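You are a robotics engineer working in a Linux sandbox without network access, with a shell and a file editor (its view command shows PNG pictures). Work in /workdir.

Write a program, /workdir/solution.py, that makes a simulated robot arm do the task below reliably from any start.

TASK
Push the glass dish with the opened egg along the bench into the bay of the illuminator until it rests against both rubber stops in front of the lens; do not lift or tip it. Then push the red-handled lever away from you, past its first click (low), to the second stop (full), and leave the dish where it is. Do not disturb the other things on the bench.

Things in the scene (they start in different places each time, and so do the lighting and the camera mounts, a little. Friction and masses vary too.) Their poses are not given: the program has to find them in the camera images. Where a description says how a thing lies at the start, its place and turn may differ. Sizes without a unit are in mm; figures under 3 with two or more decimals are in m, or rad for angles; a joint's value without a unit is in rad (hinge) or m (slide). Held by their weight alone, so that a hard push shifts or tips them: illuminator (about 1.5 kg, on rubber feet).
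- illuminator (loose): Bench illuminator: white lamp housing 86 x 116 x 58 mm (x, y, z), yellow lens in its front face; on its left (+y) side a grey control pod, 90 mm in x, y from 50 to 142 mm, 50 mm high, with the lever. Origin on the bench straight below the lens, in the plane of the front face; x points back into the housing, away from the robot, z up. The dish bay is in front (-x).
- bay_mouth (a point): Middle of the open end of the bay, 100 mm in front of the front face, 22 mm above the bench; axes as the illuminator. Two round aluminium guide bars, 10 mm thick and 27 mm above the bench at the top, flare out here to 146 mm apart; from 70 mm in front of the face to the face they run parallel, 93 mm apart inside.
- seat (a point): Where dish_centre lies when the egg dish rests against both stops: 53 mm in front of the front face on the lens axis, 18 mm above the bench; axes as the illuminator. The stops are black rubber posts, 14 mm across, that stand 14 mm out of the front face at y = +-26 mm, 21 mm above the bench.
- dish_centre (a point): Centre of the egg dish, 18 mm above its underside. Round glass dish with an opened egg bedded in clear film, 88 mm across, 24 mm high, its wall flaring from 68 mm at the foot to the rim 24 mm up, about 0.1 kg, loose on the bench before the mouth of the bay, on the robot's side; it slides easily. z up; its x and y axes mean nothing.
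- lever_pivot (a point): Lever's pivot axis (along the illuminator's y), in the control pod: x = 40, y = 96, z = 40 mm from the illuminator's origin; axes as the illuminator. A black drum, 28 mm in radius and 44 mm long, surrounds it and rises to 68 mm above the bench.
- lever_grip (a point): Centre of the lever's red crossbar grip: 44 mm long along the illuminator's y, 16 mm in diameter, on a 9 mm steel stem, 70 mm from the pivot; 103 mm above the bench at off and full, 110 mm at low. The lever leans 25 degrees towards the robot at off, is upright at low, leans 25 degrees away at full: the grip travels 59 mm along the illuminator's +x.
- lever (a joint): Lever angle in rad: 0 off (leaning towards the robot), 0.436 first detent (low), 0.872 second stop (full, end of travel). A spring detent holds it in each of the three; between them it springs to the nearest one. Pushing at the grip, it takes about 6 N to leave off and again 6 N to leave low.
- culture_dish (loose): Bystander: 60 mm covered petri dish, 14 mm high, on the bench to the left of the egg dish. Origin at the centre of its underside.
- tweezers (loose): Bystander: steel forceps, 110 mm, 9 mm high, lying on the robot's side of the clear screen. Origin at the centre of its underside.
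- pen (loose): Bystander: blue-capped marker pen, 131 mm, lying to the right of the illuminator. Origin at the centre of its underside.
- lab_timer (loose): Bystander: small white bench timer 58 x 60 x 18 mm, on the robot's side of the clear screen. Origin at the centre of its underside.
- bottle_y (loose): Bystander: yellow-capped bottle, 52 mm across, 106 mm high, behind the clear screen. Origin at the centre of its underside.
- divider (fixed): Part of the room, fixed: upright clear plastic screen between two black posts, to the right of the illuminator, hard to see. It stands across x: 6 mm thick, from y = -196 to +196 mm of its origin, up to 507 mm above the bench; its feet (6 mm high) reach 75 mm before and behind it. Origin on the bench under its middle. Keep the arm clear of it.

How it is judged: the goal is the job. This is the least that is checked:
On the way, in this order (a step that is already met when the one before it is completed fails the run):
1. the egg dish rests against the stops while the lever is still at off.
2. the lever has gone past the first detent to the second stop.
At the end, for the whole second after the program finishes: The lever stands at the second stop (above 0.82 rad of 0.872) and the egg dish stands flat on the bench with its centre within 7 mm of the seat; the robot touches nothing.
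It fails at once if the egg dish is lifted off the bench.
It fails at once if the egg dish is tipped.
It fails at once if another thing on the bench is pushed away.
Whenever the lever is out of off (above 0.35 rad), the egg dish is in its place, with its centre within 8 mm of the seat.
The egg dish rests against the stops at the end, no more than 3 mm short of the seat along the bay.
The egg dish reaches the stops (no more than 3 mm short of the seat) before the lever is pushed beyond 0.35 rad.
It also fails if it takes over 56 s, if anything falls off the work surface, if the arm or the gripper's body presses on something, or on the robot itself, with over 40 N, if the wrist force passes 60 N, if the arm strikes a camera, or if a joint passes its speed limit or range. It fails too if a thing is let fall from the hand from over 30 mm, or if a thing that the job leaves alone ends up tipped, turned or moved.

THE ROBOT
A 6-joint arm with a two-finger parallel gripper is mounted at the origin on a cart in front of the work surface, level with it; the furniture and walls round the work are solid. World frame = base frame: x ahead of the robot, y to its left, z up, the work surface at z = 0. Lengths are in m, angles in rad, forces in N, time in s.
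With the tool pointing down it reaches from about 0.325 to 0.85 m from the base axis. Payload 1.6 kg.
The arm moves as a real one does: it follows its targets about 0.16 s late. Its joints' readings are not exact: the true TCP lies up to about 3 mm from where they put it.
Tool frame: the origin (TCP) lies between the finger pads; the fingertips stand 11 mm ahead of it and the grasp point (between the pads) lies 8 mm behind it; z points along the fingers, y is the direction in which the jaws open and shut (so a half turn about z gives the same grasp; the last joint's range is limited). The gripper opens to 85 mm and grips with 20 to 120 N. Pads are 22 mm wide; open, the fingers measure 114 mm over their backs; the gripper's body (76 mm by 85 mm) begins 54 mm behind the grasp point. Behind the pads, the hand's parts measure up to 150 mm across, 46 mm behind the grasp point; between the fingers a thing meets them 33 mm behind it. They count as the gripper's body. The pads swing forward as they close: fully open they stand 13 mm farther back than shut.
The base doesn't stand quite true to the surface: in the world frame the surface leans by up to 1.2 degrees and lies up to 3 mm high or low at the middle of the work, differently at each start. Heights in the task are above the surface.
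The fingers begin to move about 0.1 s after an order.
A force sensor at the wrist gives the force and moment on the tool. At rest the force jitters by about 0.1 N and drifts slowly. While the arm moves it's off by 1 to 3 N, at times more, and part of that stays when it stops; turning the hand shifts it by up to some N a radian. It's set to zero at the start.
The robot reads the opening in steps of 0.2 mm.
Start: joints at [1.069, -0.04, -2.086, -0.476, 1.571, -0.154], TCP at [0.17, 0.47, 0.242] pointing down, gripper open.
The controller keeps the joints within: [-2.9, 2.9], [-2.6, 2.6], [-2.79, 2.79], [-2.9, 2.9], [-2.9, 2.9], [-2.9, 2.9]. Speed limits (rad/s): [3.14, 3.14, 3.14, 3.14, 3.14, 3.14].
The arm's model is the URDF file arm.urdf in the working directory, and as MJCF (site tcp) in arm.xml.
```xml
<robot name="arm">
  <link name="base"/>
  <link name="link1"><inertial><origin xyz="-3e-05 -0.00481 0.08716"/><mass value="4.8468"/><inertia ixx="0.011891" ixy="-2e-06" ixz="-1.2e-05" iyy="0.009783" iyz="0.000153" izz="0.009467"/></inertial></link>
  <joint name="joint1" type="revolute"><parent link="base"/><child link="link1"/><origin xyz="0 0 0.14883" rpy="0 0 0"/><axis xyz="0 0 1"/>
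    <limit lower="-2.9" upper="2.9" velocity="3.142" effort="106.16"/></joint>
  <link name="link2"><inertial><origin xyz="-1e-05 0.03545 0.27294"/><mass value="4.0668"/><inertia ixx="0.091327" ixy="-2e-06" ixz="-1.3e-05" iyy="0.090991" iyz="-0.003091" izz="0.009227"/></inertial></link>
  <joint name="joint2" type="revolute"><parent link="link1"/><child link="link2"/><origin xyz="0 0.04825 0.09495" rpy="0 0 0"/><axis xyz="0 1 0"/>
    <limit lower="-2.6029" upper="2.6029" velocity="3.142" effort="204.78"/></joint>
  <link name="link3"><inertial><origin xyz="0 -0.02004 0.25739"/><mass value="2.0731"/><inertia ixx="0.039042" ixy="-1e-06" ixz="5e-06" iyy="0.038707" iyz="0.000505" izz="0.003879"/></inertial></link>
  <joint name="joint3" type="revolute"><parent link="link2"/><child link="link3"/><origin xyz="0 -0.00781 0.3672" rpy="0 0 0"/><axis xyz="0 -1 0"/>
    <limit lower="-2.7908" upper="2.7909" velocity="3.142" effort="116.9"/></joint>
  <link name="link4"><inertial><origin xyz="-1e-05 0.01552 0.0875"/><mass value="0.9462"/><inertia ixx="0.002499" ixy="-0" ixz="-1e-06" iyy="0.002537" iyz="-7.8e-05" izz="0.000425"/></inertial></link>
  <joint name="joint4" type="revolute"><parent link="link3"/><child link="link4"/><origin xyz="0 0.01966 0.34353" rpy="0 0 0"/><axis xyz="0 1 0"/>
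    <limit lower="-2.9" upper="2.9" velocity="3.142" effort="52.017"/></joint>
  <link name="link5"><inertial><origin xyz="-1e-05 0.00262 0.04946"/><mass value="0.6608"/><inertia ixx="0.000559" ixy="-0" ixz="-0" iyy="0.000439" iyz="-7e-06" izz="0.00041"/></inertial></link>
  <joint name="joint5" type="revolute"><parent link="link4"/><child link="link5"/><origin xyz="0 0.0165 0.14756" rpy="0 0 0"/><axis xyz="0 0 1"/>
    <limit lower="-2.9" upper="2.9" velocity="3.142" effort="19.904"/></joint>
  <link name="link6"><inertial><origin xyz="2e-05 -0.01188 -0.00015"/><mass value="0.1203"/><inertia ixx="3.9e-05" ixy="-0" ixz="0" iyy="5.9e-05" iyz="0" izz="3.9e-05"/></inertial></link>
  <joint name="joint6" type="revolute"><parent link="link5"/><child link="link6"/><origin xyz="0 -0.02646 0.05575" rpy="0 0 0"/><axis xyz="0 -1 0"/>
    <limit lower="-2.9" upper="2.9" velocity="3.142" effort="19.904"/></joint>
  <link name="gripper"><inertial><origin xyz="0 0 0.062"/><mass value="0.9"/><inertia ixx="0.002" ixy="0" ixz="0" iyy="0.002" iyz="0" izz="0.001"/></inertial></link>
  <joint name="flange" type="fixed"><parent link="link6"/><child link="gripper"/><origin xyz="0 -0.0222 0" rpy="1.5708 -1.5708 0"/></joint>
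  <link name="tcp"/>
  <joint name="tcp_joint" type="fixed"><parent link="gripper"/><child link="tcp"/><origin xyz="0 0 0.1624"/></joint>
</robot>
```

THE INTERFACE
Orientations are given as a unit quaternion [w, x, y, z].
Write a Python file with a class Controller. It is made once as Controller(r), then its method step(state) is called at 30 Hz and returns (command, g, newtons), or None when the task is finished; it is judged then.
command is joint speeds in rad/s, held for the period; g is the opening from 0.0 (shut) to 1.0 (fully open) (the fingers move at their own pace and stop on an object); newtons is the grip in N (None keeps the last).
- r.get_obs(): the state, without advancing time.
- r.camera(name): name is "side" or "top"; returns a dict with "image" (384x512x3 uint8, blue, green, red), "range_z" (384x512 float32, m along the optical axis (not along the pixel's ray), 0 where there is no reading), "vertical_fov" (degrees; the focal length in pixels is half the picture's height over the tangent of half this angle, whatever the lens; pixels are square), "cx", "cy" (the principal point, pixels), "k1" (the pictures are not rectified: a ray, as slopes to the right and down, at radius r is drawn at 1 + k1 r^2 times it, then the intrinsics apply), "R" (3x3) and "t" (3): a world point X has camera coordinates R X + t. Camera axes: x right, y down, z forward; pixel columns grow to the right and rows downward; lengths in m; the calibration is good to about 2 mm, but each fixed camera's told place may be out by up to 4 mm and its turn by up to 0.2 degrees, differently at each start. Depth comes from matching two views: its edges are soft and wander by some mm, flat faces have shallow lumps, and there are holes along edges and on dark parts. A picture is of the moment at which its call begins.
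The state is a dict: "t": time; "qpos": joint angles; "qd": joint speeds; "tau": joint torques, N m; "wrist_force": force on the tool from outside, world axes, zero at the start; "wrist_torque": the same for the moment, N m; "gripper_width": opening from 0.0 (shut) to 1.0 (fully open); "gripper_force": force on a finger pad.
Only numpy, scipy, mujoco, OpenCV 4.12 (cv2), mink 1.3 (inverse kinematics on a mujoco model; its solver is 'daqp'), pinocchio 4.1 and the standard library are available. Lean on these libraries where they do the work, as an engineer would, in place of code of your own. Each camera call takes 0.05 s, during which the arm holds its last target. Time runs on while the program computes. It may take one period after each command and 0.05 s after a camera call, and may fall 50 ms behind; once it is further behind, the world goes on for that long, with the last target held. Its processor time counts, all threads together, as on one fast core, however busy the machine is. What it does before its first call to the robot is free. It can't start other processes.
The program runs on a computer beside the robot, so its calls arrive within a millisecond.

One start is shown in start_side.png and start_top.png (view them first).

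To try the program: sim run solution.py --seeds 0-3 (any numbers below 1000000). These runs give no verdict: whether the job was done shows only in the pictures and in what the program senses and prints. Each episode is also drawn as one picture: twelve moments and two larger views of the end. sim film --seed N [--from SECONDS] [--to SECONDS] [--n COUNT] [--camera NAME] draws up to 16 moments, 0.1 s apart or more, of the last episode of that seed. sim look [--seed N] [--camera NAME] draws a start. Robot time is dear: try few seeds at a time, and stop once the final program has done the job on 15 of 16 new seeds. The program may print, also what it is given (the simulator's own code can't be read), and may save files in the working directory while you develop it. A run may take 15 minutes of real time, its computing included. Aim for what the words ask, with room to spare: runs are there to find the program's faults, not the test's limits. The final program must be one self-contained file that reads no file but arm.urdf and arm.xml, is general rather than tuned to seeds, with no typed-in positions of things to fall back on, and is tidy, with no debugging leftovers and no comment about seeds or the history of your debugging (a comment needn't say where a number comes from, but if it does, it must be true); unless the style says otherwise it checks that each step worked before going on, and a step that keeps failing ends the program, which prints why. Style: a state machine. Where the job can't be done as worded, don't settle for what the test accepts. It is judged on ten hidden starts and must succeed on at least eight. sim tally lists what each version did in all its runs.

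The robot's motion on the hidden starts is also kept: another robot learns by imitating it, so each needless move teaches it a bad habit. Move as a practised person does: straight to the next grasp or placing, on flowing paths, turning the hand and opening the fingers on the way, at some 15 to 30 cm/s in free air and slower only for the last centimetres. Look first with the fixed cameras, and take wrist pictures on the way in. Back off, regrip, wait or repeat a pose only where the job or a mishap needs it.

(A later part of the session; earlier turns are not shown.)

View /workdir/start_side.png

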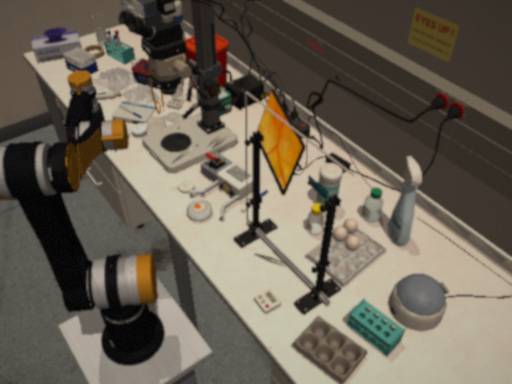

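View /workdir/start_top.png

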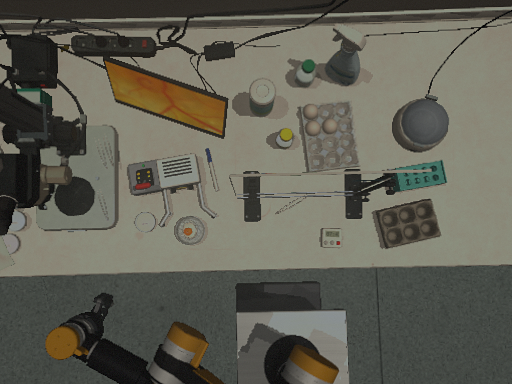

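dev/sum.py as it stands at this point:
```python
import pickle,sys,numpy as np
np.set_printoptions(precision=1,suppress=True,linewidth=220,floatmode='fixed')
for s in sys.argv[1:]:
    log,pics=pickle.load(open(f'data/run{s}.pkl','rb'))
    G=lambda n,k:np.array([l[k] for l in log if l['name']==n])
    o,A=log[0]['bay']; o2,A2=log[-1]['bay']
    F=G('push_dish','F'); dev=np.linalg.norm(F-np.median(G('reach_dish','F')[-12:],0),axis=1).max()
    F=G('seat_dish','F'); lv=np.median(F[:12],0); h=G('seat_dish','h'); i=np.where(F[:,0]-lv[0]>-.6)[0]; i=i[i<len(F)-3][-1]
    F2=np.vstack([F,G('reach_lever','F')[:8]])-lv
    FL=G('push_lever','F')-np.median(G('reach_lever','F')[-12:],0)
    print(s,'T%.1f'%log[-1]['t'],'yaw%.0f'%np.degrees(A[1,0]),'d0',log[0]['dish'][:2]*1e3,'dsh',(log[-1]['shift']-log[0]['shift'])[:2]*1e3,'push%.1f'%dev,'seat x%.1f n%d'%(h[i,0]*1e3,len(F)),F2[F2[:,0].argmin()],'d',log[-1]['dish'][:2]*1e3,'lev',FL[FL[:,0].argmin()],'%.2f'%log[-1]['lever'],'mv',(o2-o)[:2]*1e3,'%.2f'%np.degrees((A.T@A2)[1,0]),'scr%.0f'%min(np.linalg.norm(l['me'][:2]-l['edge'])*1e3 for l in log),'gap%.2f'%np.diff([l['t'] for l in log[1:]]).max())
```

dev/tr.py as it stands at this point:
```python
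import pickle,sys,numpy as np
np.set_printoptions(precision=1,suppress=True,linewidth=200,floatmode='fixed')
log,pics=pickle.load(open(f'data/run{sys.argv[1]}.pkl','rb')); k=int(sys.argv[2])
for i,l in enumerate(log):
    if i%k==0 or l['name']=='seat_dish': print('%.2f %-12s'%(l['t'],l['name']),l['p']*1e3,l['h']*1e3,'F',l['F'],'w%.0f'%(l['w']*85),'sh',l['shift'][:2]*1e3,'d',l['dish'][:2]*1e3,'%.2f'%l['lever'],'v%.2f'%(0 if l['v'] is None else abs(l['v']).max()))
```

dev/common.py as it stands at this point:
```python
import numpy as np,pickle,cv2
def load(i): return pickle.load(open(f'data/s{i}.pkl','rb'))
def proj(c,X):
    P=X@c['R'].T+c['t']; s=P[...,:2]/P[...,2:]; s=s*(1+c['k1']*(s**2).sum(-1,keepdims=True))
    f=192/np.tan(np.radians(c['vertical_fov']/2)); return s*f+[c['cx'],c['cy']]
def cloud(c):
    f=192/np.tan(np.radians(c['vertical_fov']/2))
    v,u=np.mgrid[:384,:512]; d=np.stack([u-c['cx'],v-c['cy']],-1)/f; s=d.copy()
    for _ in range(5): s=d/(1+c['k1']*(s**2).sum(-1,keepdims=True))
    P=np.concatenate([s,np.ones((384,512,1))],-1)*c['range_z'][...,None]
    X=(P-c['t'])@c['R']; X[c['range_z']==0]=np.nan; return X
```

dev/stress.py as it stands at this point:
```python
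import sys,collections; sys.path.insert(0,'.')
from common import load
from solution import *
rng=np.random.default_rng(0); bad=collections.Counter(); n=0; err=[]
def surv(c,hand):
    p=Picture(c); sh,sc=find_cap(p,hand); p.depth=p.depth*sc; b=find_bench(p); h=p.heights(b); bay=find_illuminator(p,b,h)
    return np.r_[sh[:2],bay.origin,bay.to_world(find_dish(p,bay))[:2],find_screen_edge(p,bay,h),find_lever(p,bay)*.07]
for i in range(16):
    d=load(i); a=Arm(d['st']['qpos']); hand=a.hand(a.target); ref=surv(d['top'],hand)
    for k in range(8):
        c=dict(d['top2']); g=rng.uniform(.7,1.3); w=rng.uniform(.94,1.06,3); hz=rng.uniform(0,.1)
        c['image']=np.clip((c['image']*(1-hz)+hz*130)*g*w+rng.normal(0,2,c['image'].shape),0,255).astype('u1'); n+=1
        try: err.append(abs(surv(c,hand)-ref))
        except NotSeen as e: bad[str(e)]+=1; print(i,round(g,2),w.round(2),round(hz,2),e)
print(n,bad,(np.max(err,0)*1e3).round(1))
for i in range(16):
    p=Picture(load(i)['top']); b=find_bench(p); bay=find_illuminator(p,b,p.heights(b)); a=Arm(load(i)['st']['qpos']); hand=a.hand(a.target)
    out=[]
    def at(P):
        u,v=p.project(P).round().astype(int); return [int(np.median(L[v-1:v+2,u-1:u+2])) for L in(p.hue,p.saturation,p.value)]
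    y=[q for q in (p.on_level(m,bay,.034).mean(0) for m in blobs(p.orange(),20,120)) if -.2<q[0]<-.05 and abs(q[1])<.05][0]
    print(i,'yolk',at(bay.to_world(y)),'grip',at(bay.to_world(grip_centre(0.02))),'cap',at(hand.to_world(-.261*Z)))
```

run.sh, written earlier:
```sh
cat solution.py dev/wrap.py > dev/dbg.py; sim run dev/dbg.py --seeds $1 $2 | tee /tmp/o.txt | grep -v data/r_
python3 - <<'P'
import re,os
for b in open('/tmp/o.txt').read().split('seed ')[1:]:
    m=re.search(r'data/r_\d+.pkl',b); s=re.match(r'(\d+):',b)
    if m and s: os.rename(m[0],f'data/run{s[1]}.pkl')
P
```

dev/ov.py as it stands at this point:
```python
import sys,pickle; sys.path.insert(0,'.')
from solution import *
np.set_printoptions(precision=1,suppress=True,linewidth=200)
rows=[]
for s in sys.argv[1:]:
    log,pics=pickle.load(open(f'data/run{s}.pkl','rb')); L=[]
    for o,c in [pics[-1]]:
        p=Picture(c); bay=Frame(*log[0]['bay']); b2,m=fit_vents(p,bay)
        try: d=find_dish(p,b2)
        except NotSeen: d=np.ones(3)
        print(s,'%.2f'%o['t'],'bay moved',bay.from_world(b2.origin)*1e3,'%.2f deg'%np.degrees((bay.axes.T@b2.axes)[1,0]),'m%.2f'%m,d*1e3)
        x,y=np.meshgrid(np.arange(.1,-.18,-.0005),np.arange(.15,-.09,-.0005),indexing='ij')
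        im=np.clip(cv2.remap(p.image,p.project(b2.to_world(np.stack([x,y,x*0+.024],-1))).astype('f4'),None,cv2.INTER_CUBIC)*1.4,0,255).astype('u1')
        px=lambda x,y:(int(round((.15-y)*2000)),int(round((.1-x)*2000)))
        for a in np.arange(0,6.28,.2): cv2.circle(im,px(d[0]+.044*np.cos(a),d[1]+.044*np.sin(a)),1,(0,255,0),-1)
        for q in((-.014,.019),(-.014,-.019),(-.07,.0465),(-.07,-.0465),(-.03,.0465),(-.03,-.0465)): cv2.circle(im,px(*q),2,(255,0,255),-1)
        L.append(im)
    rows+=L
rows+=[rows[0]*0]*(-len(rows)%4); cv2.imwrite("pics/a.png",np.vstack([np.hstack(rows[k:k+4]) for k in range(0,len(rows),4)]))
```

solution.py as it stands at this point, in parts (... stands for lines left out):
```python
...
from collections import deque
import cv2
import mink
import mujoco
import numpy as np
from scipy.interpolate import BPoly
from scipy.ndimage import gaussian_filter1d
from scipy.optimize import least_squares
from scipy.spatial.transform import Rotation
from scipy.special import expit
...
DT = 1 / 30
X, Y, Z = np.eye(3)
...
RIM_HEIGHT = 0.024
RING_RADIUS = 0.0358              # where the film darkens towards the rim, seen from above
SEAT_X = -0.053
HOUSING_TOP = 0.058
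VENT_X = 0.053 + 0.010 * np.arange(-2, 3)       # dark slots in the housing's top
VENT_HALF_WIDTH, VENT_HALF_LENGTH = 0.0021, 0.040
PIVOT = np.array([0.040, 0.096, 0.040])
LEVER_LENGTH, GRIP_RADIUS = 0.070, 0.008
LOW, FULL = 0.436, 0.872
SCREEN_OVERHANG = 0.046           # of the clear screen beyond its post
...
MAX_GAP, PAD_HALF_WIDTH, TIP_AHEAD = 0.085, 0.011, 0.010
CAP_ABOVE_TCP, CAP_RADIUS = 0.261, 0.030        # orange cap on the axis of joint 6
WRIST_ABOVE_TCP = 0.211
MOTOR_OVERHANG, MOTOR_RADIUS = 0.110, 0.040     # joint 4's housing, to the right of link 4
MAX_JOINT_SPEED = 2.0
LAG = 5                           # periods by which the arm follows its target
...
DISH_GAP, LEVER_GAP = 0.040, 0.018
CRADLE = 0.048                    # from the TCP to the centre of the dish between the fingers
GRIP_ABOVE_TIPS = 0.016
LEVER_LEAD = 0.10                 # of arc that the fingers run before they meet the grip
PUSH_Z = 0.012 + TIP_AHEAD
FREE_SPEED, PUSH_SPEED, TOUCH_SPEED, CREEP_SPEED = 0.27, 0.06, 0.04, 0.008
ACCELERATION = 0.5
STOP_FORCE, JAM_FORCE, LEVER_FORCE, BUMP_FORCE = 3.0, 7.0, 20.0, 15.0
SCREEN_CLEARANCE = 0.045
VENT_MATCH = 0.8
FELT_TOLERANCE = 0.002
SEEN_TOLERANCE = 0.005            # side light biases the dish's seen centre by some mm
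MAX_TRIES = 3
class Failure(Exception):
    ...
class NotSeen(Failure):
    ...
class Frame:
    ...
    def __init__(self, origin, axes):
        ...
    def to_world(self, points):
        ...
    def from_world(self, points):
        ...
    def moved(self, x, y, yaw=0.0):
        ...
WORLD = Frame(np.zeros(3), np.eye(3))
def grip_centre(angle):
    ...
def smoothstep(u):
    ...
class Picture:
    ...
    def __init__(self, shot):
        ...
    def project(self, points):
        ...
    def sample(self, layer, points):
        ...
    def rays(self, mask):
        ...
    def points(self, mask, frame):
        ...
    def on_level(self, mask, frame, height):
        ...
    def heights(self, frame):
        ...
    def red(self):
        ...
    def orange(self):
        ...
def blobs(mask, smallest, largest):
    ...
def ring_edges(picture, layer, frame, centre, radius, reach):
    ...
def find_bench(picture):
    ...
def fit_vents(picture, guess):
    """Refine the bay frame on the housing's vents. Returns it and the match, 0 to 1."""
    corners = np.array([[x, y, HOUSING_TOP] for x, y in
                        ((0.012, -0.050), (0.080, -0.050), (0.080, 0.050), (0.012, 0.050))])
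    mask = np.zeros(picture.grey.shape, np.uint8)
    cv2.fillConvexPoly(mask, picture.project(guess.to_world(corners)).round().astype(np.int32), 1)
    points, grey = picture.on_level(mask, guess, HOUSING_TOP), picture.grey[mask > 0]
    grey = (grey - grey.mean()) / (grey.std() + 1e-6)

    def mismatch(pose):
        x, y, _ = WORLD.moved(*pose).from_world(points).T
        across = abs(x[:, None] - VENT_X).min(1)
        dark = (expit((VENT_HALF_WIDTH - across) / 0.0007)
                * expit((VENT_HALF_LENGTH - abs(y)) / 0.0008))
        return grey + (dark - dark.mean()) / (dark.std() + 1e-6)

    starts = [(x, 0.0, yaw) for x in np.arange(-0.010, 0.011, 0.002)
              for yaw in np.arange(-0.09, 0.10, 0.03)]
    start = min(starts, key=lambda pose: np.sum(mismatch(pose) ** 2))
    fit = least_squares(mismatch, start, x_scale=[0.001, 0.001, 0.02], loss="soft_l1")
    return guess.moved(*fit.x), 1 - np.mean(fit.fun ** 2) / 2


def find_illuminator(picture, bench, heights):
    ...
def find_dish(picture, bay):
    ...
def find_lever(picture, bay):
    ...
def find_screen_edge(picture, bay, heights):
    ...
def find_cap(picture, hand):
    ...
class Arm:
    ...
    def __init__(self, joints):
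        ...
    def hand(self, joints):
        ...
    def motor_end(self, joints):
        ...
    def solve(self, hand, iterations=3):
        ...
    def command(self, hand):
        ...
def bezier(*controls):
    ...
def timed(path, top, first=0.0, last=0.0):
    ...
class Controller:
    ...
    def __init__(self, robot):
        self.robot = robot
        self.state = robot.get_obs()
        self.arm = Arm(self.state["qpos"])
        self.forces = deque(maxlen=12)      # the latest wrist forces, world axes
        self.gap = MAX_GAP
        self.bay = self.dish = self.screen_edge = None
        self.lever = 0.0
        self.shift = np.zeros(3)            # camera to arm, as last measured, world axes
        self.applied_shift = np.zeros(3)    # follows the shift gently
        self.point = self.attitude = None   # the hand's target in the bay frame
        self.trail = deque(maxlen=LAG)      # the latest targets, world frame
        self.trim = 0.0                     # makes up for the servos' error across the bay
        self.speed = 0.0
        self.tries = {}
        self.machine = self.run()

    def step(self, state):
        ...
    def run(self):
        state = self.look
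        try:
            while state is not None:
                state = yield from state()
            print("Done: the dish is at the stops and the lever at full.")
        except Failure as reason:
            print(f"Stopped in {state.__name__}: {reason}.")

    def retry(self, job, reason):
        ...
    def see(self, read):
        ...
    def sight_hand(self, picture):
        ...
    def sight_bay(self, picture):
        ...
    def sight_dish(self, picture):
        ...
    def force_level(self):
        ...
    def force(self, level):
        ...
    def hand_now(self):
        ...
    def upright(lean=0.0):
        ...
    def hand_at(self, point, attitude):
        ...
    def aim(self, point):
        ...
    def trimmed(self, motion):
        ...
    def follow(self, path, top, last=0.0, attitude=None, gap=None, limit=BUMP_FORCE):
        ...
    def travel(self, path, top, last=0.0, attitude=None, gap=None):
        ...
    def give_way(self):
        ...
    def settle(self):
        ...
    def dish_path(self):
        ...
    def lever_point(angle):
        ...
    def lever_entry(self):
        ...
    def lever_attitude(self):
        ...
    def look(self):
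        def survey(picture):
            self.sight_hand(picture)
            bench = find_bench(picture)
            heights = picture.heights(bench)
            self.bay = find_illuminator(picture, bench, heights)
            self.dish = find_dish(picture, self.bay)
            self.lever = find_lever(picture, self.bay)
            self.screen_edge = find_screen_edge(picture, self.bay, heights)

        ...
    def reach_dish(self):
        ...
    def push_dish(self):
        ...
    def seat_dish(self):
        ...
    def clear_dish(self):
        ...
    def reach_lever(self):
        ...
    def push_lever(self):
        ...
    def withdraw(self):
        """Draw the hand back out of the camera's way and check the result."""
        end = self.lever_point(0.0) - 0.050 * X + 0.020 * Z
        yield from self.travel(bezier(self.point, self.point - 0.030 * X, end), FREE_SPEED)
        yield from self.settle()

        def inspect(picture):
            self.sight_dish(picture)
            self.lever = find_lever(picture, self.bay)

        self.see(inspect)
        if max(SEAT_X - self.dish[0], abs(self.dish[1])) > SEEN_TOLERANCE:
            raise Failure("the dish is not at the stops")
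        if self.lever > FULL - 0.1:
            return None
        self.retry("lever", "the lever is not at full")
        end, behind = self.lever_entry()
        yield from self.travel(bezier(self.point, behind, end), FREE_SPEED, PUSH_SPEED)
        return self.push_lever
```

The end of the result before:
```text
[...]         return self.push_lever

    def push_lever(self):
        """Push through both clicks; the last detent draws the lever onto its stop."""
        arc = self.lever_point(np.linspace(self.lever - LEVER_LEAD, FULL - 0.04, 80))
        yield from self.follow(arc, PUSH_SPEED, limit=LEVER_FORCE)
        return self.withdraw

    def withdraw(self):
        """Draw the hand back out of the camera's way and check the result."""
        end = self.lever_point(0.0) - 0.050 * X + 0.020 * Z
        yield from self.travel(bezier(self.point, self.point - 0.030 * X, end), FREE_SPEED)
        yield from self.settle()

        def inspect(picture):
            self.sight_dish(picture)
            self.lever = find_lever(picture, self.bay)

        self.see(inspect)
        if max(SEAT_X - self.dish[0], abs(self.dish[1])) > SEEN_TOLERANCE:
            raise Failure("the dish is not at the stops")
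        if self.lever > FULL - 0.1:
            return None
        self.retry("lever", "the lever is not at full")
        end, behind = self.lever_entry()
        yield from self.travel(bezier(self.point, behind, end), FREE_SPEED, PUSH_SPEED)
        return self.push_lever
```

```bash
cd /workdir; python3 - <<'E'
s=open('solution.py').read()
def rep(a,b):
    global s
    assert s.count(a)==1,a; s=s.replace(a,b)
rep('''            print("Done: the dish is at the stops and the lever at full.")
''','')
rep('''        if self.lever > FULL - 0.1:
            return None
''','''        if self.lever > FULL - 0.1:
            along, across = 1000 * (self.dish[:2] - [SEAT_X, 0.0])
            moved = 1000 * np.linalg.norm(self.bay.origin - self.first_bay.origin)
            print(f"Done. As seen: dish {along:+.1f} mm along and {across:+.1f} mm across from its "
                  f"seat, lever at {self.lever:.2f} rad, illuminator moved {moved:.1f} mm.")
            return None
''')
rep('self.bay = self.dish = self.screen_edge = None','self.bay = self.first_bay = self.dish = self.screen_edge = None')
rep('self.bay = find_illuminator(','self.bay = self.first_bay = find_illuminator(')
open('solution.py','w').write(s)
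E
sim run solution.py --seeds 100-107
```

```text
seed 100: ran (8.22 s)
  peaks (forces smoothed over 0.04 s; joint_speed as a share of its limit): {'wrist_N': 10.58, 'joint_speed': 0.41}
  printed:
    Done. As seen: dish +1.4 mm along and -1.6 mm across from its seat, lever at 0.90 rad, illuminator moved 0.5 mm.
seed 101: ran (8.28 s)
  peaks (forces smoothed over 0.04 s; joint_speed as a share of its limit): {'wrist_N': 13.16, 'joint_speed': 0.37}
  printed:
    Done. As seen: dish +1.3 mm along and -0.8 mm across from its seat, lever at 0.89 rad, illuminator moved 0.4 mm.
seed 102: ran (8.58 s, 0.07 s of it while the program computed)
  peaks (forces smoothed over 0.04 s; joint_speed as a share of its limit): {'wrist_N': 10.62, 'joint_speed': 0.37}
  printed:
    Done. As seen: dish +2.4 mm along and -0.1 mm across from its seat, lever at 0.90 rad, illuminator moved 0.5 mm.
seed 103: ran (8.38 s)
  peaks (forces smoothed over 0.04 s; joint_speed as a share of its limit): {'wrist_N': 11.38, 'joint_speed': 0.33}
  printed:
    Done. As seen: dish +0.8 mm along and -0.4 mm across from its seat, lever at 0.90 rad, illuminator moved 0.5 mm.
seed 104: ran (8.42 s)
  peaks (forces smoothed over 0.04 s; joint_speed as a share of its limit): {'wrist_N': 10.93, 'joint_speed': 0.32}
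  printed:
    Done. As seen: dish +2.2 mm along and -1.1 mm across from its seat, lever at 0.89 rad, illuminator moved 0.4 mm.
seed 105: ran (8.18 s)
  peaks (forces smoothed over 0.04 s; joint_speed as a share of its limit): {'wrist_N': 10.48, 'joint_speed': 0.32}
  printed:
    Done. As seen: dish +0.8 mm along and +0.3 mm across from its seat, lever at 0.89 rad, illuminator moved 0.3 mm.
seed 106: ran (8.67 s, 0.05 s of it while the program computed)
  peaks (forces smoothed over 0.04 s; joint_speed as a share of its limit): {'wrist_N': 10.68, 'joint_speed': 0.45}
  printed:
    Done. As seen: dish +0.2 mm along and +0.7 mm across from its seat, lever at 0.89 rad, illuminator moved 1.6 mm.
seed 107: ran (8.38 s)
  peaks (forces smoothed over 0.04 s; joint_speed as a share of its limit): {'wrist_N': 10.34, 'joint_speed': 0.36}
  printed:
    Done. As seen: dish +2.9 mm along and -0.1 mm across from its seat, lever at 0.89 rad, illuminator moved 0.4 mm.
seed 100 drawn, picture: /workdir/pics/film_40_100.png
seed 101 drawn, picture: /workdir/pics/film_40_101.png
seed 102 drawn, picture: /workdir/pics/film_40_102.png
seed 103 drawn, picture: /workdir/pics/film_40_103.png
seed 104 drawn, picture: /workdir/pics/film_40_104.png
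seed 105 drawn, picture: /workdir/pics/film_40_105.png
seed 106 drawn, picture: /workdir/pics/film_40_106.png
seed 107 drawn, picture: /workdir/pics/film_40_107.png
8 run
```

```bash
cd /workdir; bash dev/run.sh 106 | grep Done; python3 dev/sum.py 106; python3 dev/tr.py 106 1 | grep -B3 -A8 push_lever | cut -c1-88; python3 dev/ov.py 106
```

View /workdir/pics/film_40_106.png

```text
    Done. As seen: dish +0.3 mm along and +0.7 mm across from its seat, lever at 0.89 rad, illuminator moved 1.6 mm.
106 T7.3 yaw29 d0 [-114.2  -12.2] dsh [ 1.8 -0.1] push2.7 seat x-101.6 n18 [-5.3 -0.3  3.2] d [-52.7   0.7] lev [-10.5   0.3   4.4] 0.89 mv [ 0.4 -1.5] 0.23 scr134 gap0.08
5.00 reach_lever  [-18.7  95.4  92.6] [-40.9  82.7  88.5] F [ 1.2 -0.1  2.0] w18 sh [1.9
5.03 reach_lever  [-16.0  95.9  93.3] [-36.5  86.3  89.6] F [ 1.5 -0.8  1.7] w18 sh [1.9
5.07 reach_lever  [-13.8  96.0  94.0] [-32.3  89.3  90.5] F [ 2.2 -2.0  1.2] w18 sh [1.9
5.10 push_lever   [-12.2  96.0  95.2] [-28.4  91.7  91.4] F [ 2.0 -1.5 -0.2] w18 sh [1.9
5.13 push_lever   [-10.5  96.0  96.3] [-24.8  93.6  92.3] F [ 2.0 -1.3 -0.2] w18 sh [1.9
5.17 push_lever   [-8.7 96.0 97.3] [-21.6  95.0  93.1] F [ 1.0 -0.2 -0.3] w18 sh [1.9 3.
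5.20 push_lever   [-7.0 96.0 98.3] [-18.9  95.9  94.0] F [ 1.8 -0.5 -0.1] w18 sh [1.9 3.
5.23 push_lever   [-5.2 96.0 99.3] [-16.4  96.5  94.8] F [ 0.6 -0.6  0.6] w18 sh [1.9 3.
5.27 push_lever   [ -3.4  96.0 100.2] [-14.2  96.7  95.7] F [ 1.2 -0.5  0.5] w18 sh [1.9
5.30 push_lever   [ -1.6  96.0 101.1] [-12.0  96.9  96.7] F [ 0.9 -0.3  0.6] w18 sh [1.9
5.33 push_lever   [  0.2  96.0 101.9] [-10.0  96.9  97.6] F [ 0.7 -1.1  0.5] w18 sh [1.9
5.37 push_lever   [  2.1  96.0 102.7] [-8.2 97.0 98.4] F [-2.0 -0.9  0.1] w18 sh [1.9 3.
5.40 push_lever   [  4.0  96.0 103.4] [-6.5 97.0 99.2] F [-4.7 -1.5  2.8] w18 sh [1.9 3.
5.43 push_lever   [  5.9  96.0 104.1] [ -4.8  97.1 100.0] F [-7.4 -1.6  4.1] w18 sh [1.9
5.47 push_lever   [  7.8  96.0 104.7] [ -3.1  97.1 100.8] F [-8.6 -1.2  4.4] w18 sh [1.9
5.50 push_lever   [  9.7  96.0 105.3] [ -1.3  97.1 101.6] F [-9.5 -0.9  5.5] w18 sh [1.9
5.53 push_lever   [ 11.7  96.0 105.8] [  0.6  97.1 102.4] F [-8.6 -0.8  5.7] w18 sh [1.9
5.57 push_lever   [ 13.6  96.0 106.3] [  2.6  97.1 103.3] F [-6.4 -0.5  4.7] w18 sh [1.9
5.60 push_lever   [ 15.6  96.0 106.7] [  4.7  97.1 104.2] F [-2.8 -0.9  3.0] w18 sh [1.9
5.63 push_lever   [ 17.6  96.0 107.0] [  7.0  97.1 105.0] F [ 0.9 -0.1  0.3] w18 sh [1.9
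5.67 push_lever   [ 19.6  96.0 107.3] [  9.0  97.1 105.6] F [0.1 0.2 0.9] w18 sh [1.9 3.
5.70 push_lever   [ 21.6  96.0 107.6] [ 11.0  97.1 106.1] F [ 0.9 -0.8 -0.2] w18 sh [1.9
5.73 push_lever   [ 23.6  96.0 107.7] [ 13.0  97.0 106.6] F [ 0.5 -0.7 -0.1] w18 sh [1.9
5.77 push_lever   [ 25.6  96.0 107.9] [ 15.0  96.9 107.0] F [-0.3 -0.8  0.6] w18 sh [1.9
5.80 push_lever   [ 27.6  96.0 107.9] [ 17.0  96.8 107.3] F [ 1.4 -0.8  1.3] w18 sh [1.9
5.83 push_lever   [ 29.7  96.0 107.9] [ 19.0  96.7 107.6] F [ 0.4 -0.8 -0.5] w18 sh [1.9
5.87 push_lever   [ 31.7  96.0 107.9] [ 21.1  96.6 107.8] F [ 0.4 -0.5  0.1] w18 sh [1.9
5.90 push_lever   [ 33.7  96.0 107.8] [ 22.8  96.7 107.8] F [-2.9 -1.0  2.0] w18 sh [1.9
5.93 push_lever   [ 35.7  96.0 107.6] [ 24.8  96.7 107.9] F [-4.0 -1.6  2.3] w18 sh [1.9
5.97 push_lever   [ 37.7  96.0 107.4] [ 26.7  96.7 108.0] F [-4.7 -1.7  3.4] w18 sh [1.9
6.00 push_lever   [ 39.7  96.0 107.1] [ 28.7  96.8 108.0] F [-5.4 -1.5  3.7] w18 sh [1.9
6.03 push_lever   [ 41.7  96.0 106.8] [ 30.7  96.8 108.0] F [-5.5 -0.4  2.9] w18 sh [1.9
6.07 push_lever   [ 43.7  96.0 106.4] [ 32.7  96.8 107.9] F [-4.6 -2.1  2.4] w18 sh [1.9
6.10 push_lever   [ 45.5  96.0 105.9] [ 34.8  96.7 107.8] F [-1.4 -1.2  0.2] w18 sh [1.9
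6.13 push_lever   [ 46.9  96.0 105.5] [ 37.0  96.7 107.7] F [ 0.6 -1.1  0.1] w18 sh [1.9
6.17 push_lever   [ 47.7  96.0 105.3] [ 39.3  96.6 107.6] F [ 1.1 -1.7  0.1] w18 sh [1.9
6.20 push_lever   [ 48.0  96.0 105.2] [ 41.3  96.6 107.4] F [ 1.2 -1.4 -0.1] w18 sh [1.9
6.23 withdraw     [ 47.6  96.0 105.2] [ 43.1  96.5 107.1] F [ 1.5 -1.9  0.4] w18 sh [1.9
6.27 withdraw     [ 46.9  96.0 105.2] [ 44.7  96.3 106.7] F [ 1.0 -1.2  0.3] w18 sh [1.9
6.30 withdraw     [ 45.5  96.0 105.3] [ 45.8  96.1 106.4] F [ 0.8 -0.9  0.3] w18 sh [1.9
6.33 withdraw     [ 43.6  96.0 105.3] [ 46.7  95.8 106.2] F [ 1.4 -1.2  0.2] w18 sh [1.9
6.37 withdraw     [ 41.2  96.0 105.4] [ 47.1  95.3 106.0] F [ 1.3 -0.9 -0.1] w18 sh [1.9
6.40 withdraw     [ 38.1  96.0 105.5] [ 47.1  94.9 106.0] F [ 0.8 -2.0 -0.1] w18 sh [1.9
6.43 withdraw     [ 34.6  96.0 105.7] [ 46.8  95.4 105.9] F [ 1.4 -0.6  0.8] w18 sh [1.9
6.47 withdraw     [ 30.5  96.0 106.0] [ 45.6  95.5 105.4] F [ 1.2 -1.0 -0.4] w18 sh [1.9
106 7.27 bay moved [-0.4 -1.6 -0. ] 0.23 deg m0.85 [-52.7   0.7  24. ]
```

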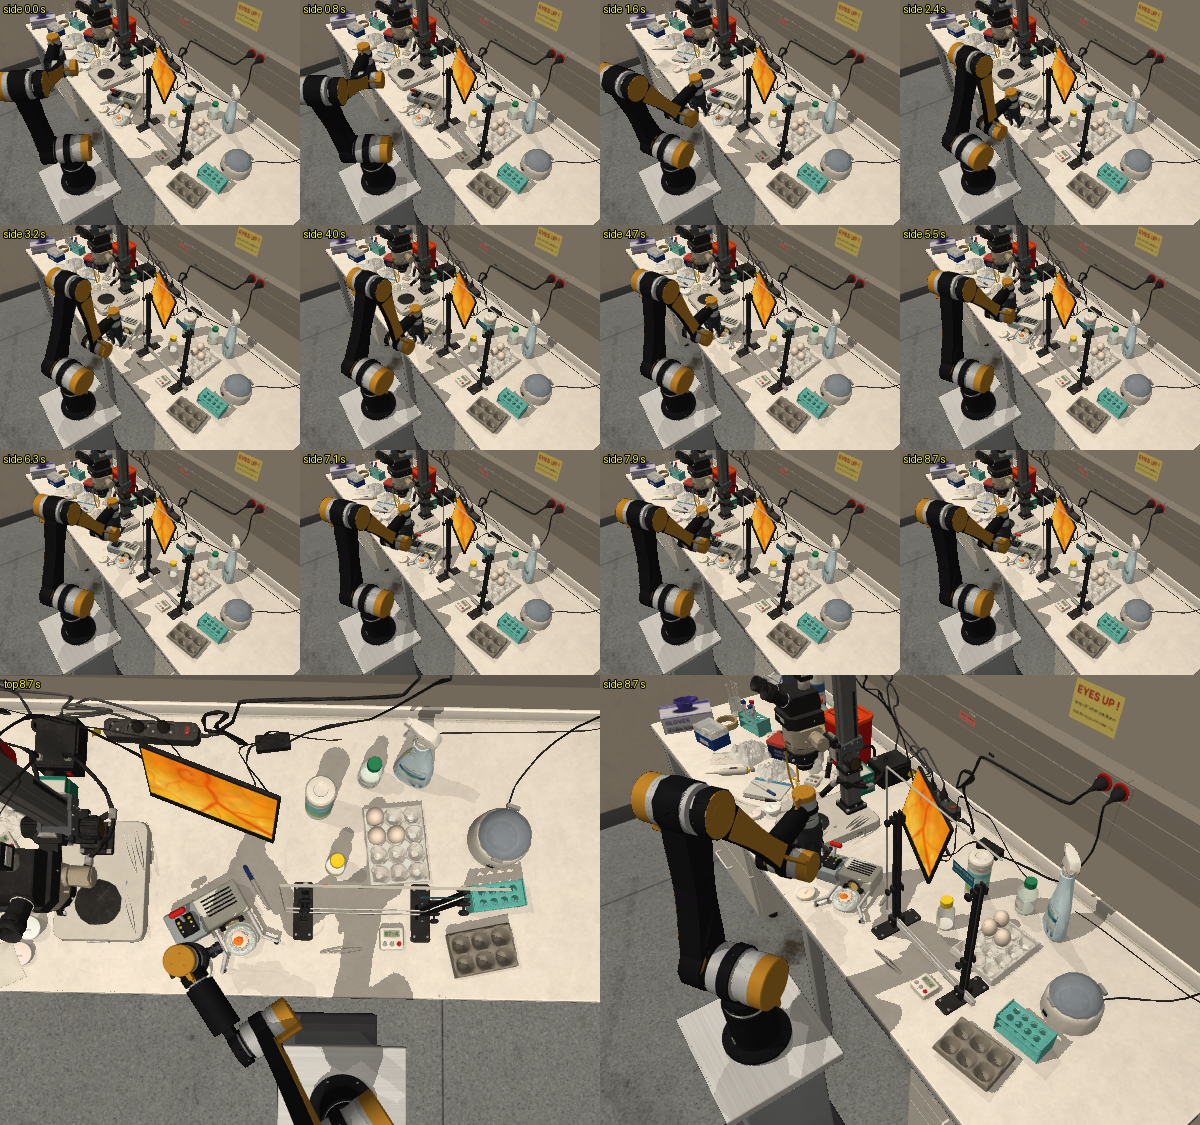

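```bash
cd /workdir; cp solution.py dev/sol_old.py; python3 - <<'E'
s=open('solution.py').read()
a='''    points, grey = picture.on_level(mask, guess, HOUSING_TOP), picture.grey[mask > 0]
'''
b='''    lit = cv2.morphologyEx(picture.grey, cv2.MORPH_CLOSE, np.ones((4, 4), np.uint8))
    points = picture.on_level(mask, guess, HOUSING_TOP)
    grey = (picture.grey / (lit + 1))[mask > 0]     # shadows on the housing drop out
'''.replace('(4, 4)','(5, 5)')
assert a in s; open('solution.py','w').write(s.replace(a,b))
E
cat > dev/cmp.py <<'E'
import sys,pickle; sys.path.insert(0,'.')
from common import load
import solution as S, sol_old as O, numpy as np, cv2
np.set_printoptions(precision=2,suppress=True)
def d(a,b): return np.r_[a.from_world(b.origin)[:2]*1e3,np.degrees((a.axes.T@b.axes)[1,0])]
log,pics=pickle.load(open('data/run106.pkl','rb')); bay=S.Frame(*log[0]['bay'])
for M in(O,S):
    (a,m0),(b,m1)=[M.fit_vents(M.Picture(pics[k][1]),bay) for k in(0,-1)]; print(M.__name__,d(a,b),m0,m1)
rng=np.random.default_rng(0); R={O:[],S:[]}; D=[]
for i in range(16):
    c=load(i)['top']; p=S.Picture(c); b=S.find_bench(p); h=p.heights(b); ref=S.find_illuminator(p,b,h); D.append(np.r_[d(O.find_illuminator(p,b,h),ref),S.fit_vents(p,ref)[1]])
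    for k in range(5):
        u=p.project(ref.to_world(np.array([.05,0,.058])))+rng.normal(0,8,2); t=rng.uniform(0,6.28); v,uu=np.mgrid[:384,:512]
        c2=dict(c); c2['image']=(c['image']*np.where((uu-u[0])*np.cos(t)+(v-u[1])*np.sin(t)>0,.55,1)[...,None]).astype('u1')
        for M in R:
            f,m=M.fit_vents(M.Picture(c2),ref.moved(.003,.002,.03)); R[M].append(np.r_[abs(d(ref,f)),m])
print('new vs old',np.mean(D,0),np.std(D,0))
for M in R: print(M.__name__,'max err',np.max(R[M],0)[:3],'min match',np.min(R[M],0)[3])
E
python3 dev/cmp.py; python3 dev/stress.py | head -3
```

```text
sol_old [-0.39 -1.55  0.23] 0.8691279444472697 0.8495585470621173
solution [-0.38 -0.24  0.19] 0.9599776650585996 0.9634406962988888
new vs old [-0.    0.    0.    0.98] [0.   0.02 0.   0.  ]
sol_old max err [10.07  7.42  0.25] min match 0.648106491239988
solution max err [0.07 0.2  0.09] min match 0.9420604071450441
128 Counter() [ 0.1  0.3  0.2  0.2  1.7  0.3  0.5 16.8  4.5  0.7]
0 yolk [13, 235, 160] grip [1, 216, 140] cap [19, 191, 124]
1 yolk [13, 212, 158] grip [2, 228, 141] cap [18, 204, 121]
```

```bash
cd /workdir; sim run solution.py --seeds 200-215 | grep -v drawn | grep -v printed: | sed 's/peaks (forces.*limit)://' | paste - - - | cut -c1-260; ls pics | grep _2[01][0-9]
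```

```text
seed 200: ran (8.48 s)	   {'wrist_N': 12.2, 'joint_speed': 0.35}	    Done. As seen: dish +0.5 mm along and -0.3 mm across from its seat, lever at 0.89 rad, illuminator moved 0.3 mm.
seed 201: ran (8.45 s)	   {'wrist_N': 10.26, 'joint_speed': 0.3}	    Done. As seen: dish +1.3 mm along and -0.8 mm across from its seat, lever at 0.89 rad, illuminator moved 0.4 mm.
seed 202: ran (8.33 s, 0.05 s of it while the program computed)	   {'wrist_N': 10.92, 'joint_speed': 0.37}	    Done. As seen: dish +1.3 mm along and -0.4 mm across from its seat, lever at 0.89 rad, illuminator moved 0.4 mm.
seed 203: ran (8.51 s, 0.06 s of it while the program computed)	   {'wrist_N': 10.48, 'joint_speed': 0.34}	    Done. As seen: dish -0.8 mm along and -1.5 mm across from its seat, lever at 0.89 rad, illuminator moved 0.3 mm.
seed 204: ran (8.65 s)	   {'wrist_N': 10.93, 'joint_speed': 0.29}	    Done. As seen: dish +1.7 mm along and -1.5 mm across from its seat, lever at 0.89 rad, illuminator moved 0.4 mm.
seed 205: ran (8.12 s)	   {'wrist_N': 10.76, 'joint_speed': 0.34}	    Done. As seen: dish -1.5 mm along and -0.2 mm across from its seat, lever at 0.89 rad, illuminator moved 0.3 mm.
seed 206: ran (8.53 s, 0.05 s of it while the program computed)	   {'wrist_N': 13.3, 'joint_speed': 0.32}	    Done. As seen: dish +1.2 mm along and -0.9 mm across from its seat, lever at 0.89 rad, illuminator moved 0.4 mm.
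seed 207: ran (8.25 s)	   {'wrist_N': 9.92, 'joint_speed': 0.35}	    Done. As seen: dish +3.2 mm along and -2.5 mm across from its seat, lever at 0.89 rad, illuminator moved 0.4 mm.
seed 208: ran (8.52 s)	   {'wrist_N': 10.91, 'joint_speed': 0.3}	    Done. As seen: dish +1.1 mm along and -1.1 mm across from its seat, lever at 0.89 rad, illuminator moved 0.3 mm.
seed 209: ran (8.48 s)	   {'wrist_N': 10.79, 'joint_speed': 0.28}	    Done. As seen: dish +1.1 mm along and -0.8 mm across from its seat, lever at 0.90 rad, illuminator moved 0.4 mm.
seed 210: ran (8.65 s)	   {'wrist_N': 11.96, 'joint_speed': 0.3}	    Done. As seen: dish +1.3 mm along and -0.9 mm across from its seat, lever at 0.88 rad, illuminator moved 0.5 mm.
seed 211: ran (8.51 s, 0.06 s of it while the program computed)	   {'wrist_N': 11.12, 'joint_speed': 0.32}	    Done. As seen: dish +0.7 mm along and -1.0 mm across from its seat, lever at 0.89 rad, illuminator moved 0.4 mm.
seed 212: ran (8.28 s)	   {'wrist_N': 11.36, 'joint_speed': 0.33}	    Done. As seen: dish +1.5 mm along and -0.6 mm across from its seat, lever at 0.89 rad, illuminator moved 0.4 mm.
seed 213: ran (8.45 s)	   {'wrist_N': 11.52, 'joint_speed': 0.33}	    Done. As seen: dish +0.0 mm along and -0.5 mm across from its seat, lever at 0.89 rad, illuminator moved 0.4 mm.
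seed 214: ran (8.52 s)	   {'wrist_N': 11.24, 'joint_speed': 0.31}	    Done. As seen: dish +1.5 mm along and +0.0 mm across from its seat, lever at 0.89 rad, illuminator moved 0.4 mm.
seed 215: ran (8.58 s)	   {'wrist_N': 11.27, 'joint_speed': 0.37}	    Done. As seen: dish +1.3 mm along and -1.2 mm across from its seat, lever at 0.89 rad, illuminator moved 0.4 mm.
16 run		
film_57_200.png
film_57_201.png
film_57_202.png
film_57_203.png
film_57_204.png
film_57_205.png
film_57_206.png
film_57_207.png
film_57_208.png
film_57_209.png
film_57_210.png
film_57_211.png
film_57_212.png
film_57_213.png
film_57_214.png
film_57_215.png
```

```bash
cd /workdir; python3 - <<'E'
import cv2,numpy as np
T=[cv2.resize(cv2.imread(f'pics/film_57_{s}.png')[820:1000,130:350],None,fx=2.2,fy=2.2,interpolation=cv2.INTER_CUBIC) for s in range(200,216)]
cv2.imwrite('pics/a.png',np.vstack([np.hstack(T[k:k+4]) for k in range(0,16,4)]))
E
sim film --seed 207 --camera top --n 12 --from 1.5 --to 7.5; sim tally; python3 -m pyflakes solution.py 2>&1 | head; awk 'length>100' solution.py; sed -n 1,62p solution.py
```

View /workdir/pics/a.png

```text
picture: /workdir/pics/part_0_207.png
version 1, dev/probe.py: 4 runs, on seeds 0-3; peak wrist force 0 N, highest fall 0 mm, largest shift of a thing to be left alone 0 mm
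version 2, dev/probe.py: 12 runs, on seeds 4-15; peak wrist force 0 N, highest fall 0 mm, largest shift of a thing to be left alone 0 mm
version 3, dev/dbg.py: 1 runs, on seeds 0; peak wrist force 15 N, highest fall 0 mm, largest shift of a thing to be left alone 0 mm
version 4, dev/dbg.py: 1 runs, on seeds 0; peak wrist force 16 N, highest fall 0 mm, largest shift of a thing to be left alone 0 mm
version 5, dev/touch.py: 5 runs, on seeds 0,6-7,11-12; peak wrist force 41 N, highest fall 0 mm, largest shift of a thing to be left alone 0 mm
version 6, dev/dbg.py: 3 runs, on seeds 0,9-10; peak wrist force 14 N, highest fall 0 mm, largest shift of a thing to be left alone 0 mm
version 7, dev/dbg.py: 4 runs, on seeds 7,10-12; peak wrist force 12 N, highest fall 0 mm, largest shift of a thing to be left alone 0 mm
version 8, dev/fault.py: 1 runs, on seeds 3; peak wrist force 11 N, highest fall 0 mm, largest shift of a thing to be left alone 0 mm
version 9, dev/fault.py: 1 runs, on seeds 10; peak wrist force 10 N, highest fall 0 mm, largest shift of a thing to be left alone 0 mm
version 10, solution.py: 8 runs, on seeds 100-107; peak wrist force 13 N, highest fall 0 mm, largest shift of a thing to be left alone 0 mm
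version 11, dev/dbg.py: 1 runs, on seeds 106; peak wrist force 11 N, highest fall 0 mm, largest shift of a thing to be left alone 0 mm
version 12, solution.py as it stands: 16 runs, on seeds 200-215; peak wrist force 13 N, highest fall 0 mm, largest shift of a thing to be left alone 0 mm
"""Slide the egg dish into the illuminator's bay, then push the lever to full.

The top camera finds the bench, the illuminator and the dish; the orange cap on the
wrist ties that camera to the arm. The half-open fingers cradle the dish's rim and
push it until the wrist feels the stops; then they push the lever along its arc.

Unless named otherwise, positions are in the bay frame, the illuminator's own:
x into the housing, y to the left, z up from the bench. Units: m, rad, N, s.
"""
from collections import deque

import cv2
import mink
import mujoco
import numpy as np
from scipy.interpolate import BPoly
from scipy.ndimage import gaussian_filter1d
from scipy.optimize import least_squares
from scipy.spatial.transform import Rotation
from scipy.special import expit

cv2.setNumThreads(1)

DT = 1 / 30
X, Y, Z = np.eye(3)

# The things
RIM_HEIGHT = 0.024
RING_RADIUS = 0.0358              # where the film darkens towards the rim, seen from above
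SEAT_X = -0.053
HOUSING_TOP = 0.058
VENT_X = 0.053 + 0.010 * np.arange(-2, 3)       # dark slots in the housing's top
VENT_HALF_WIDTH, VENT_HALF_LENGTH = 0.0021, 0.040
PIVOT = np.array([0.040, 0.096, 0.040])
LEVER_LENGTH, GRIP_RADIUS = 0.070, 0.008
LOW, FULL = 0.436, 0.872
SCREEN_OVERHANG = 0.046           # of the clear screen beyond its post

# The robot
MAX_GAP, PAD_HALF_WIDTH, TIP_AHEAD = 0.085, 0.011, 0.010
CAP_ABOVE_TCP, CAP_RADIUS = 0.261, 0.030        # orange cap on the axis of joint 6
WRIST_ABOVE_TCP = 0.211
MOTOR_OVERHANG, MOTOR_RADIUS = 0.110, 0.040     # joint 4's housing, to the right of link 4
MAX_JOINT_SPEED = 2.0
LAG = 5                           # periods by which the arm follows its target

# The job
DISH_GAP, LEVER_GAP = 0.040, 0.018
CRADLE = 0.048                    # from the TCP to the centre of the dish between the fingers
GRIP_ABOVE_TIPS = 0.016
LEVER_LEAD = 0.10                 # of arc that the fingers run before they meet the grip
PUSH_Z = 0.012 + TIP_AHEAD
FREE_SPEED, PUSH_SPEED, TOUCH_SPEED, CREEP_SPEED = 0.27, 0.06, 0.04, 0.008
ACCELERATION = 0.5
STOP_FORCE, JAM_FORCE, LEVER_FORCE, BUMP_FORCE = 3.0, 7.0, 20.0, 15.0
SCREEN_CLEARANCE = 0.045
VENT_MATCH = 0.8
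FELT_TOLERANCE = 0.002
SEEN_TOLERANCE = 0.005            # side light biases the dish's seen centre by some mm
MAX_TRIES = 3
```

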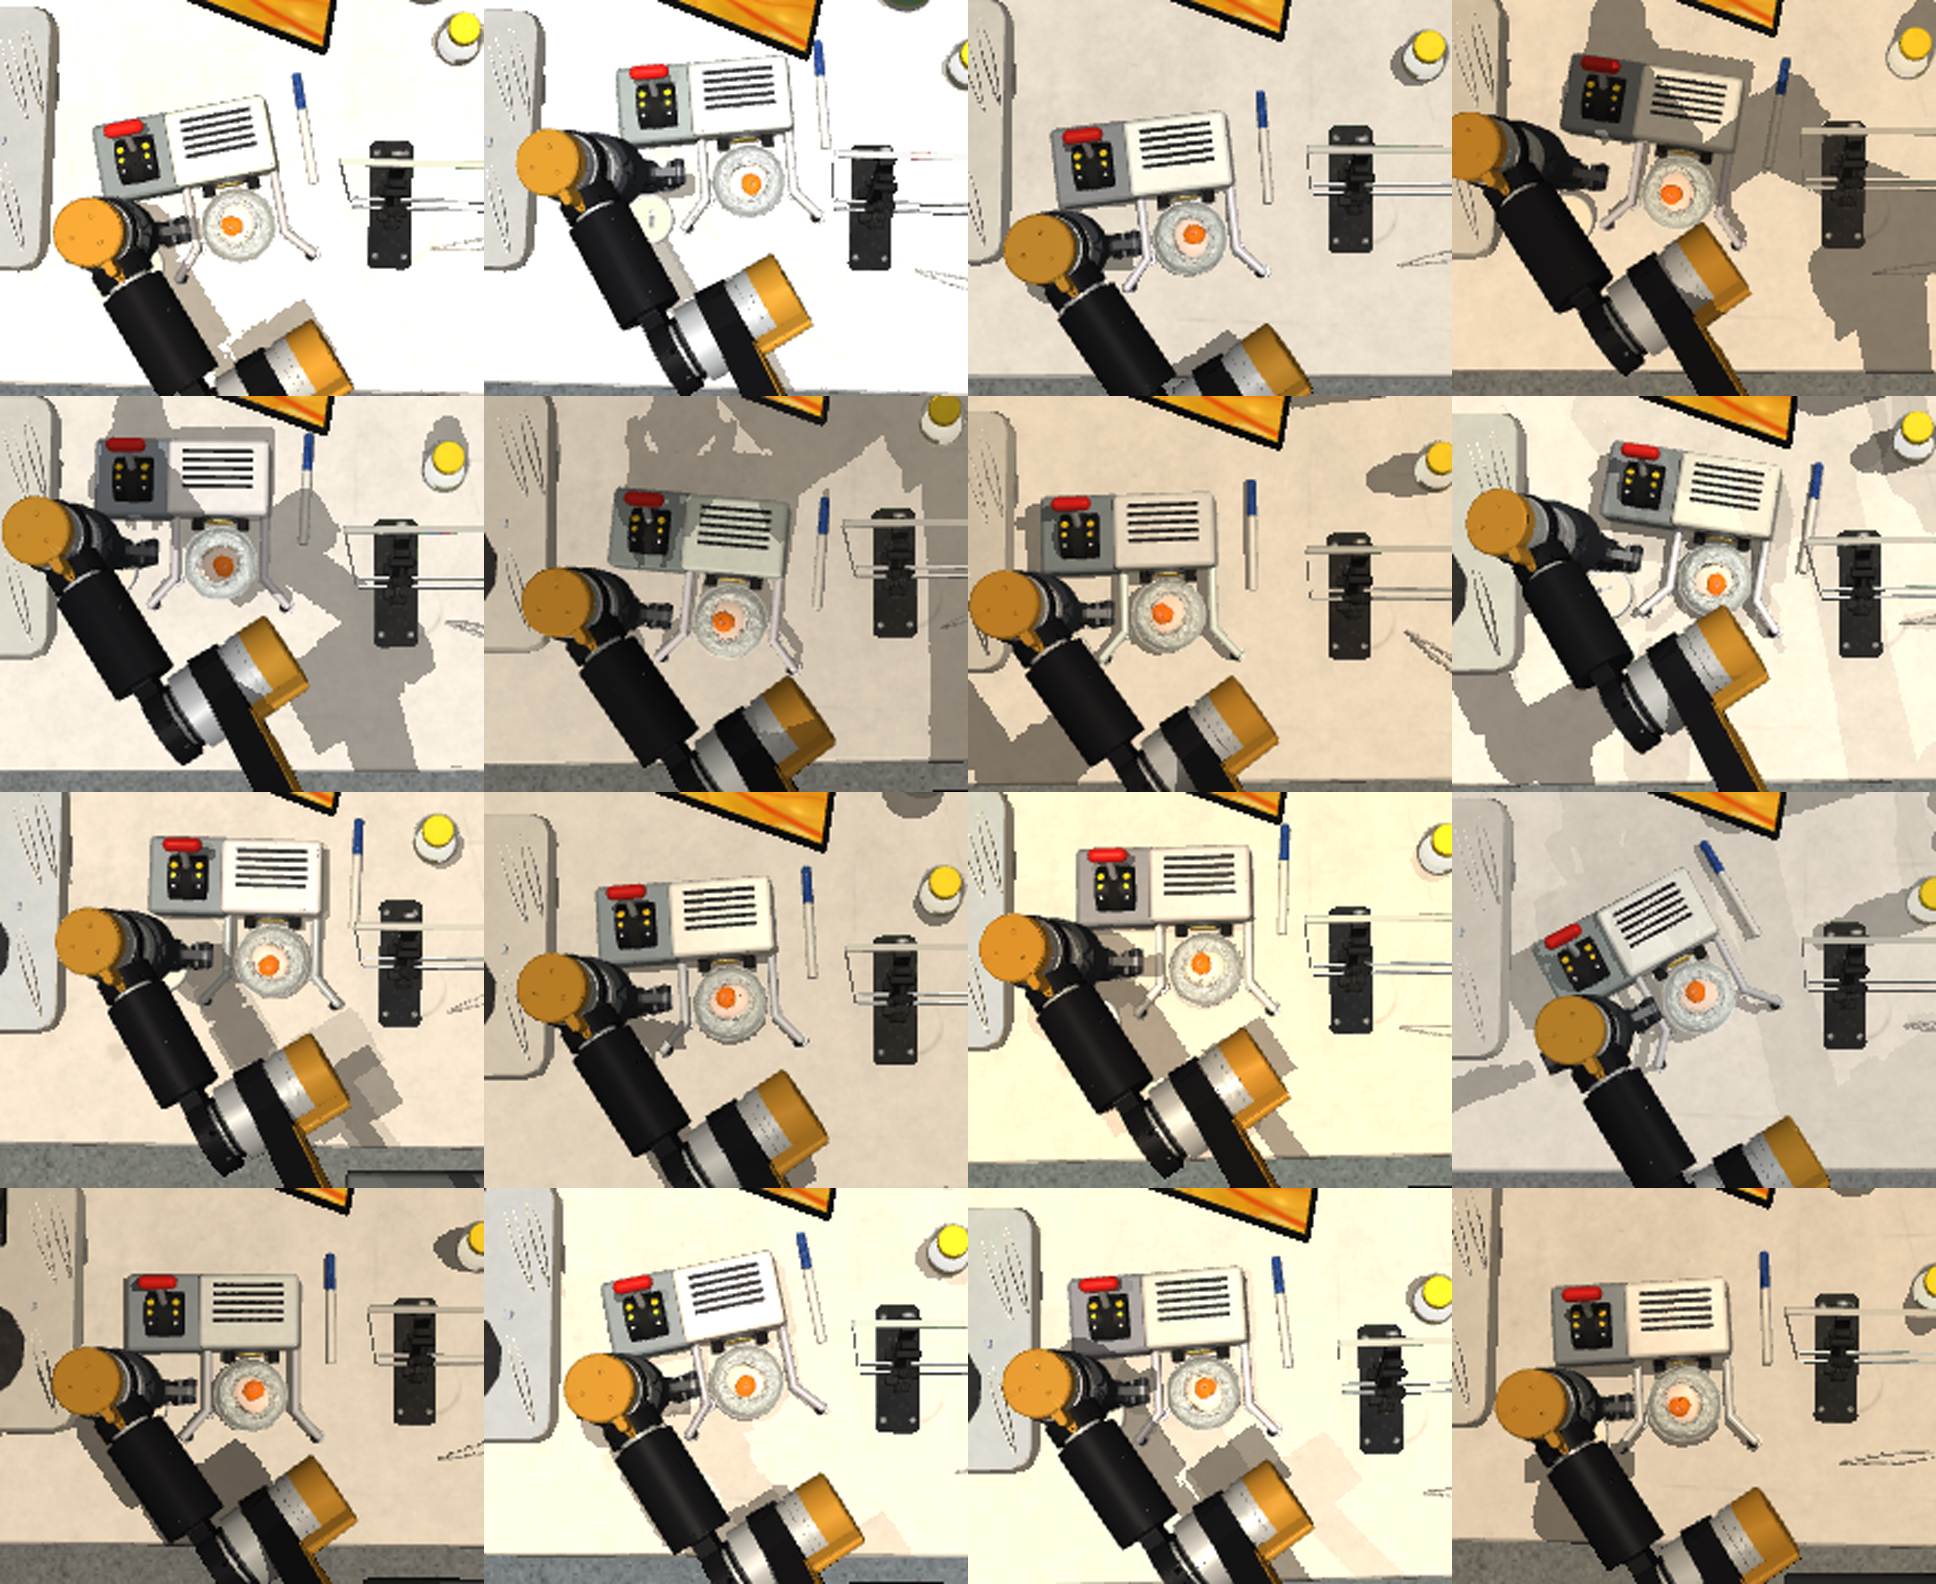

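View /workdir/pics/part_0_207.png

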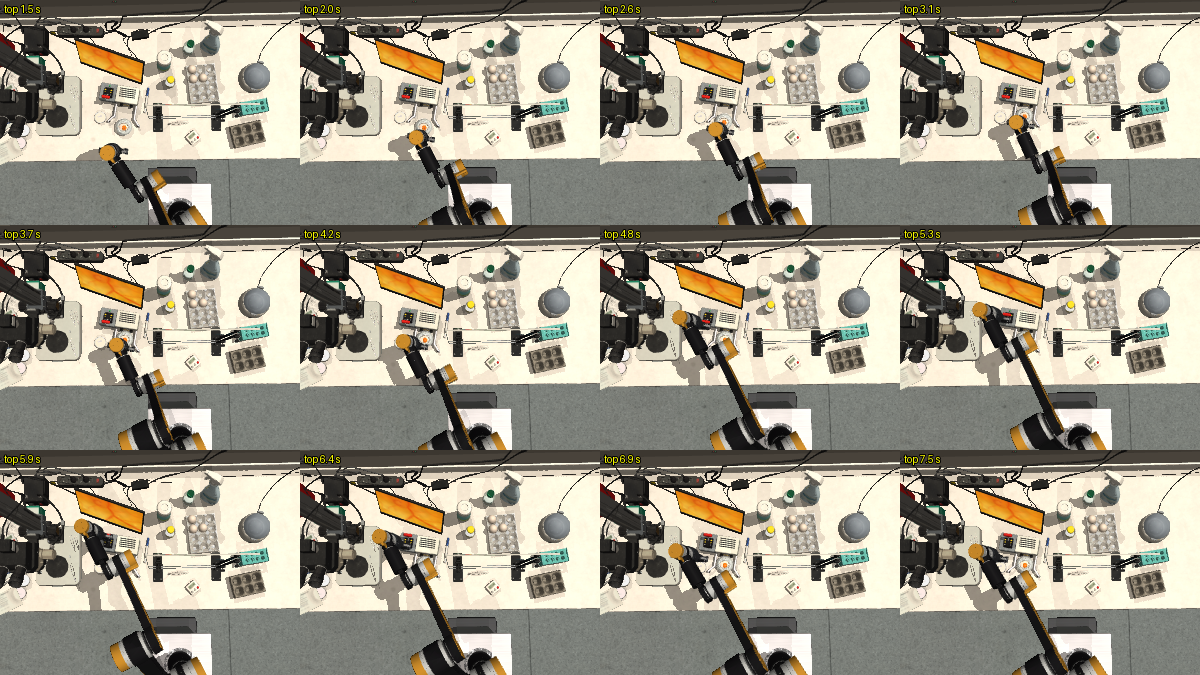

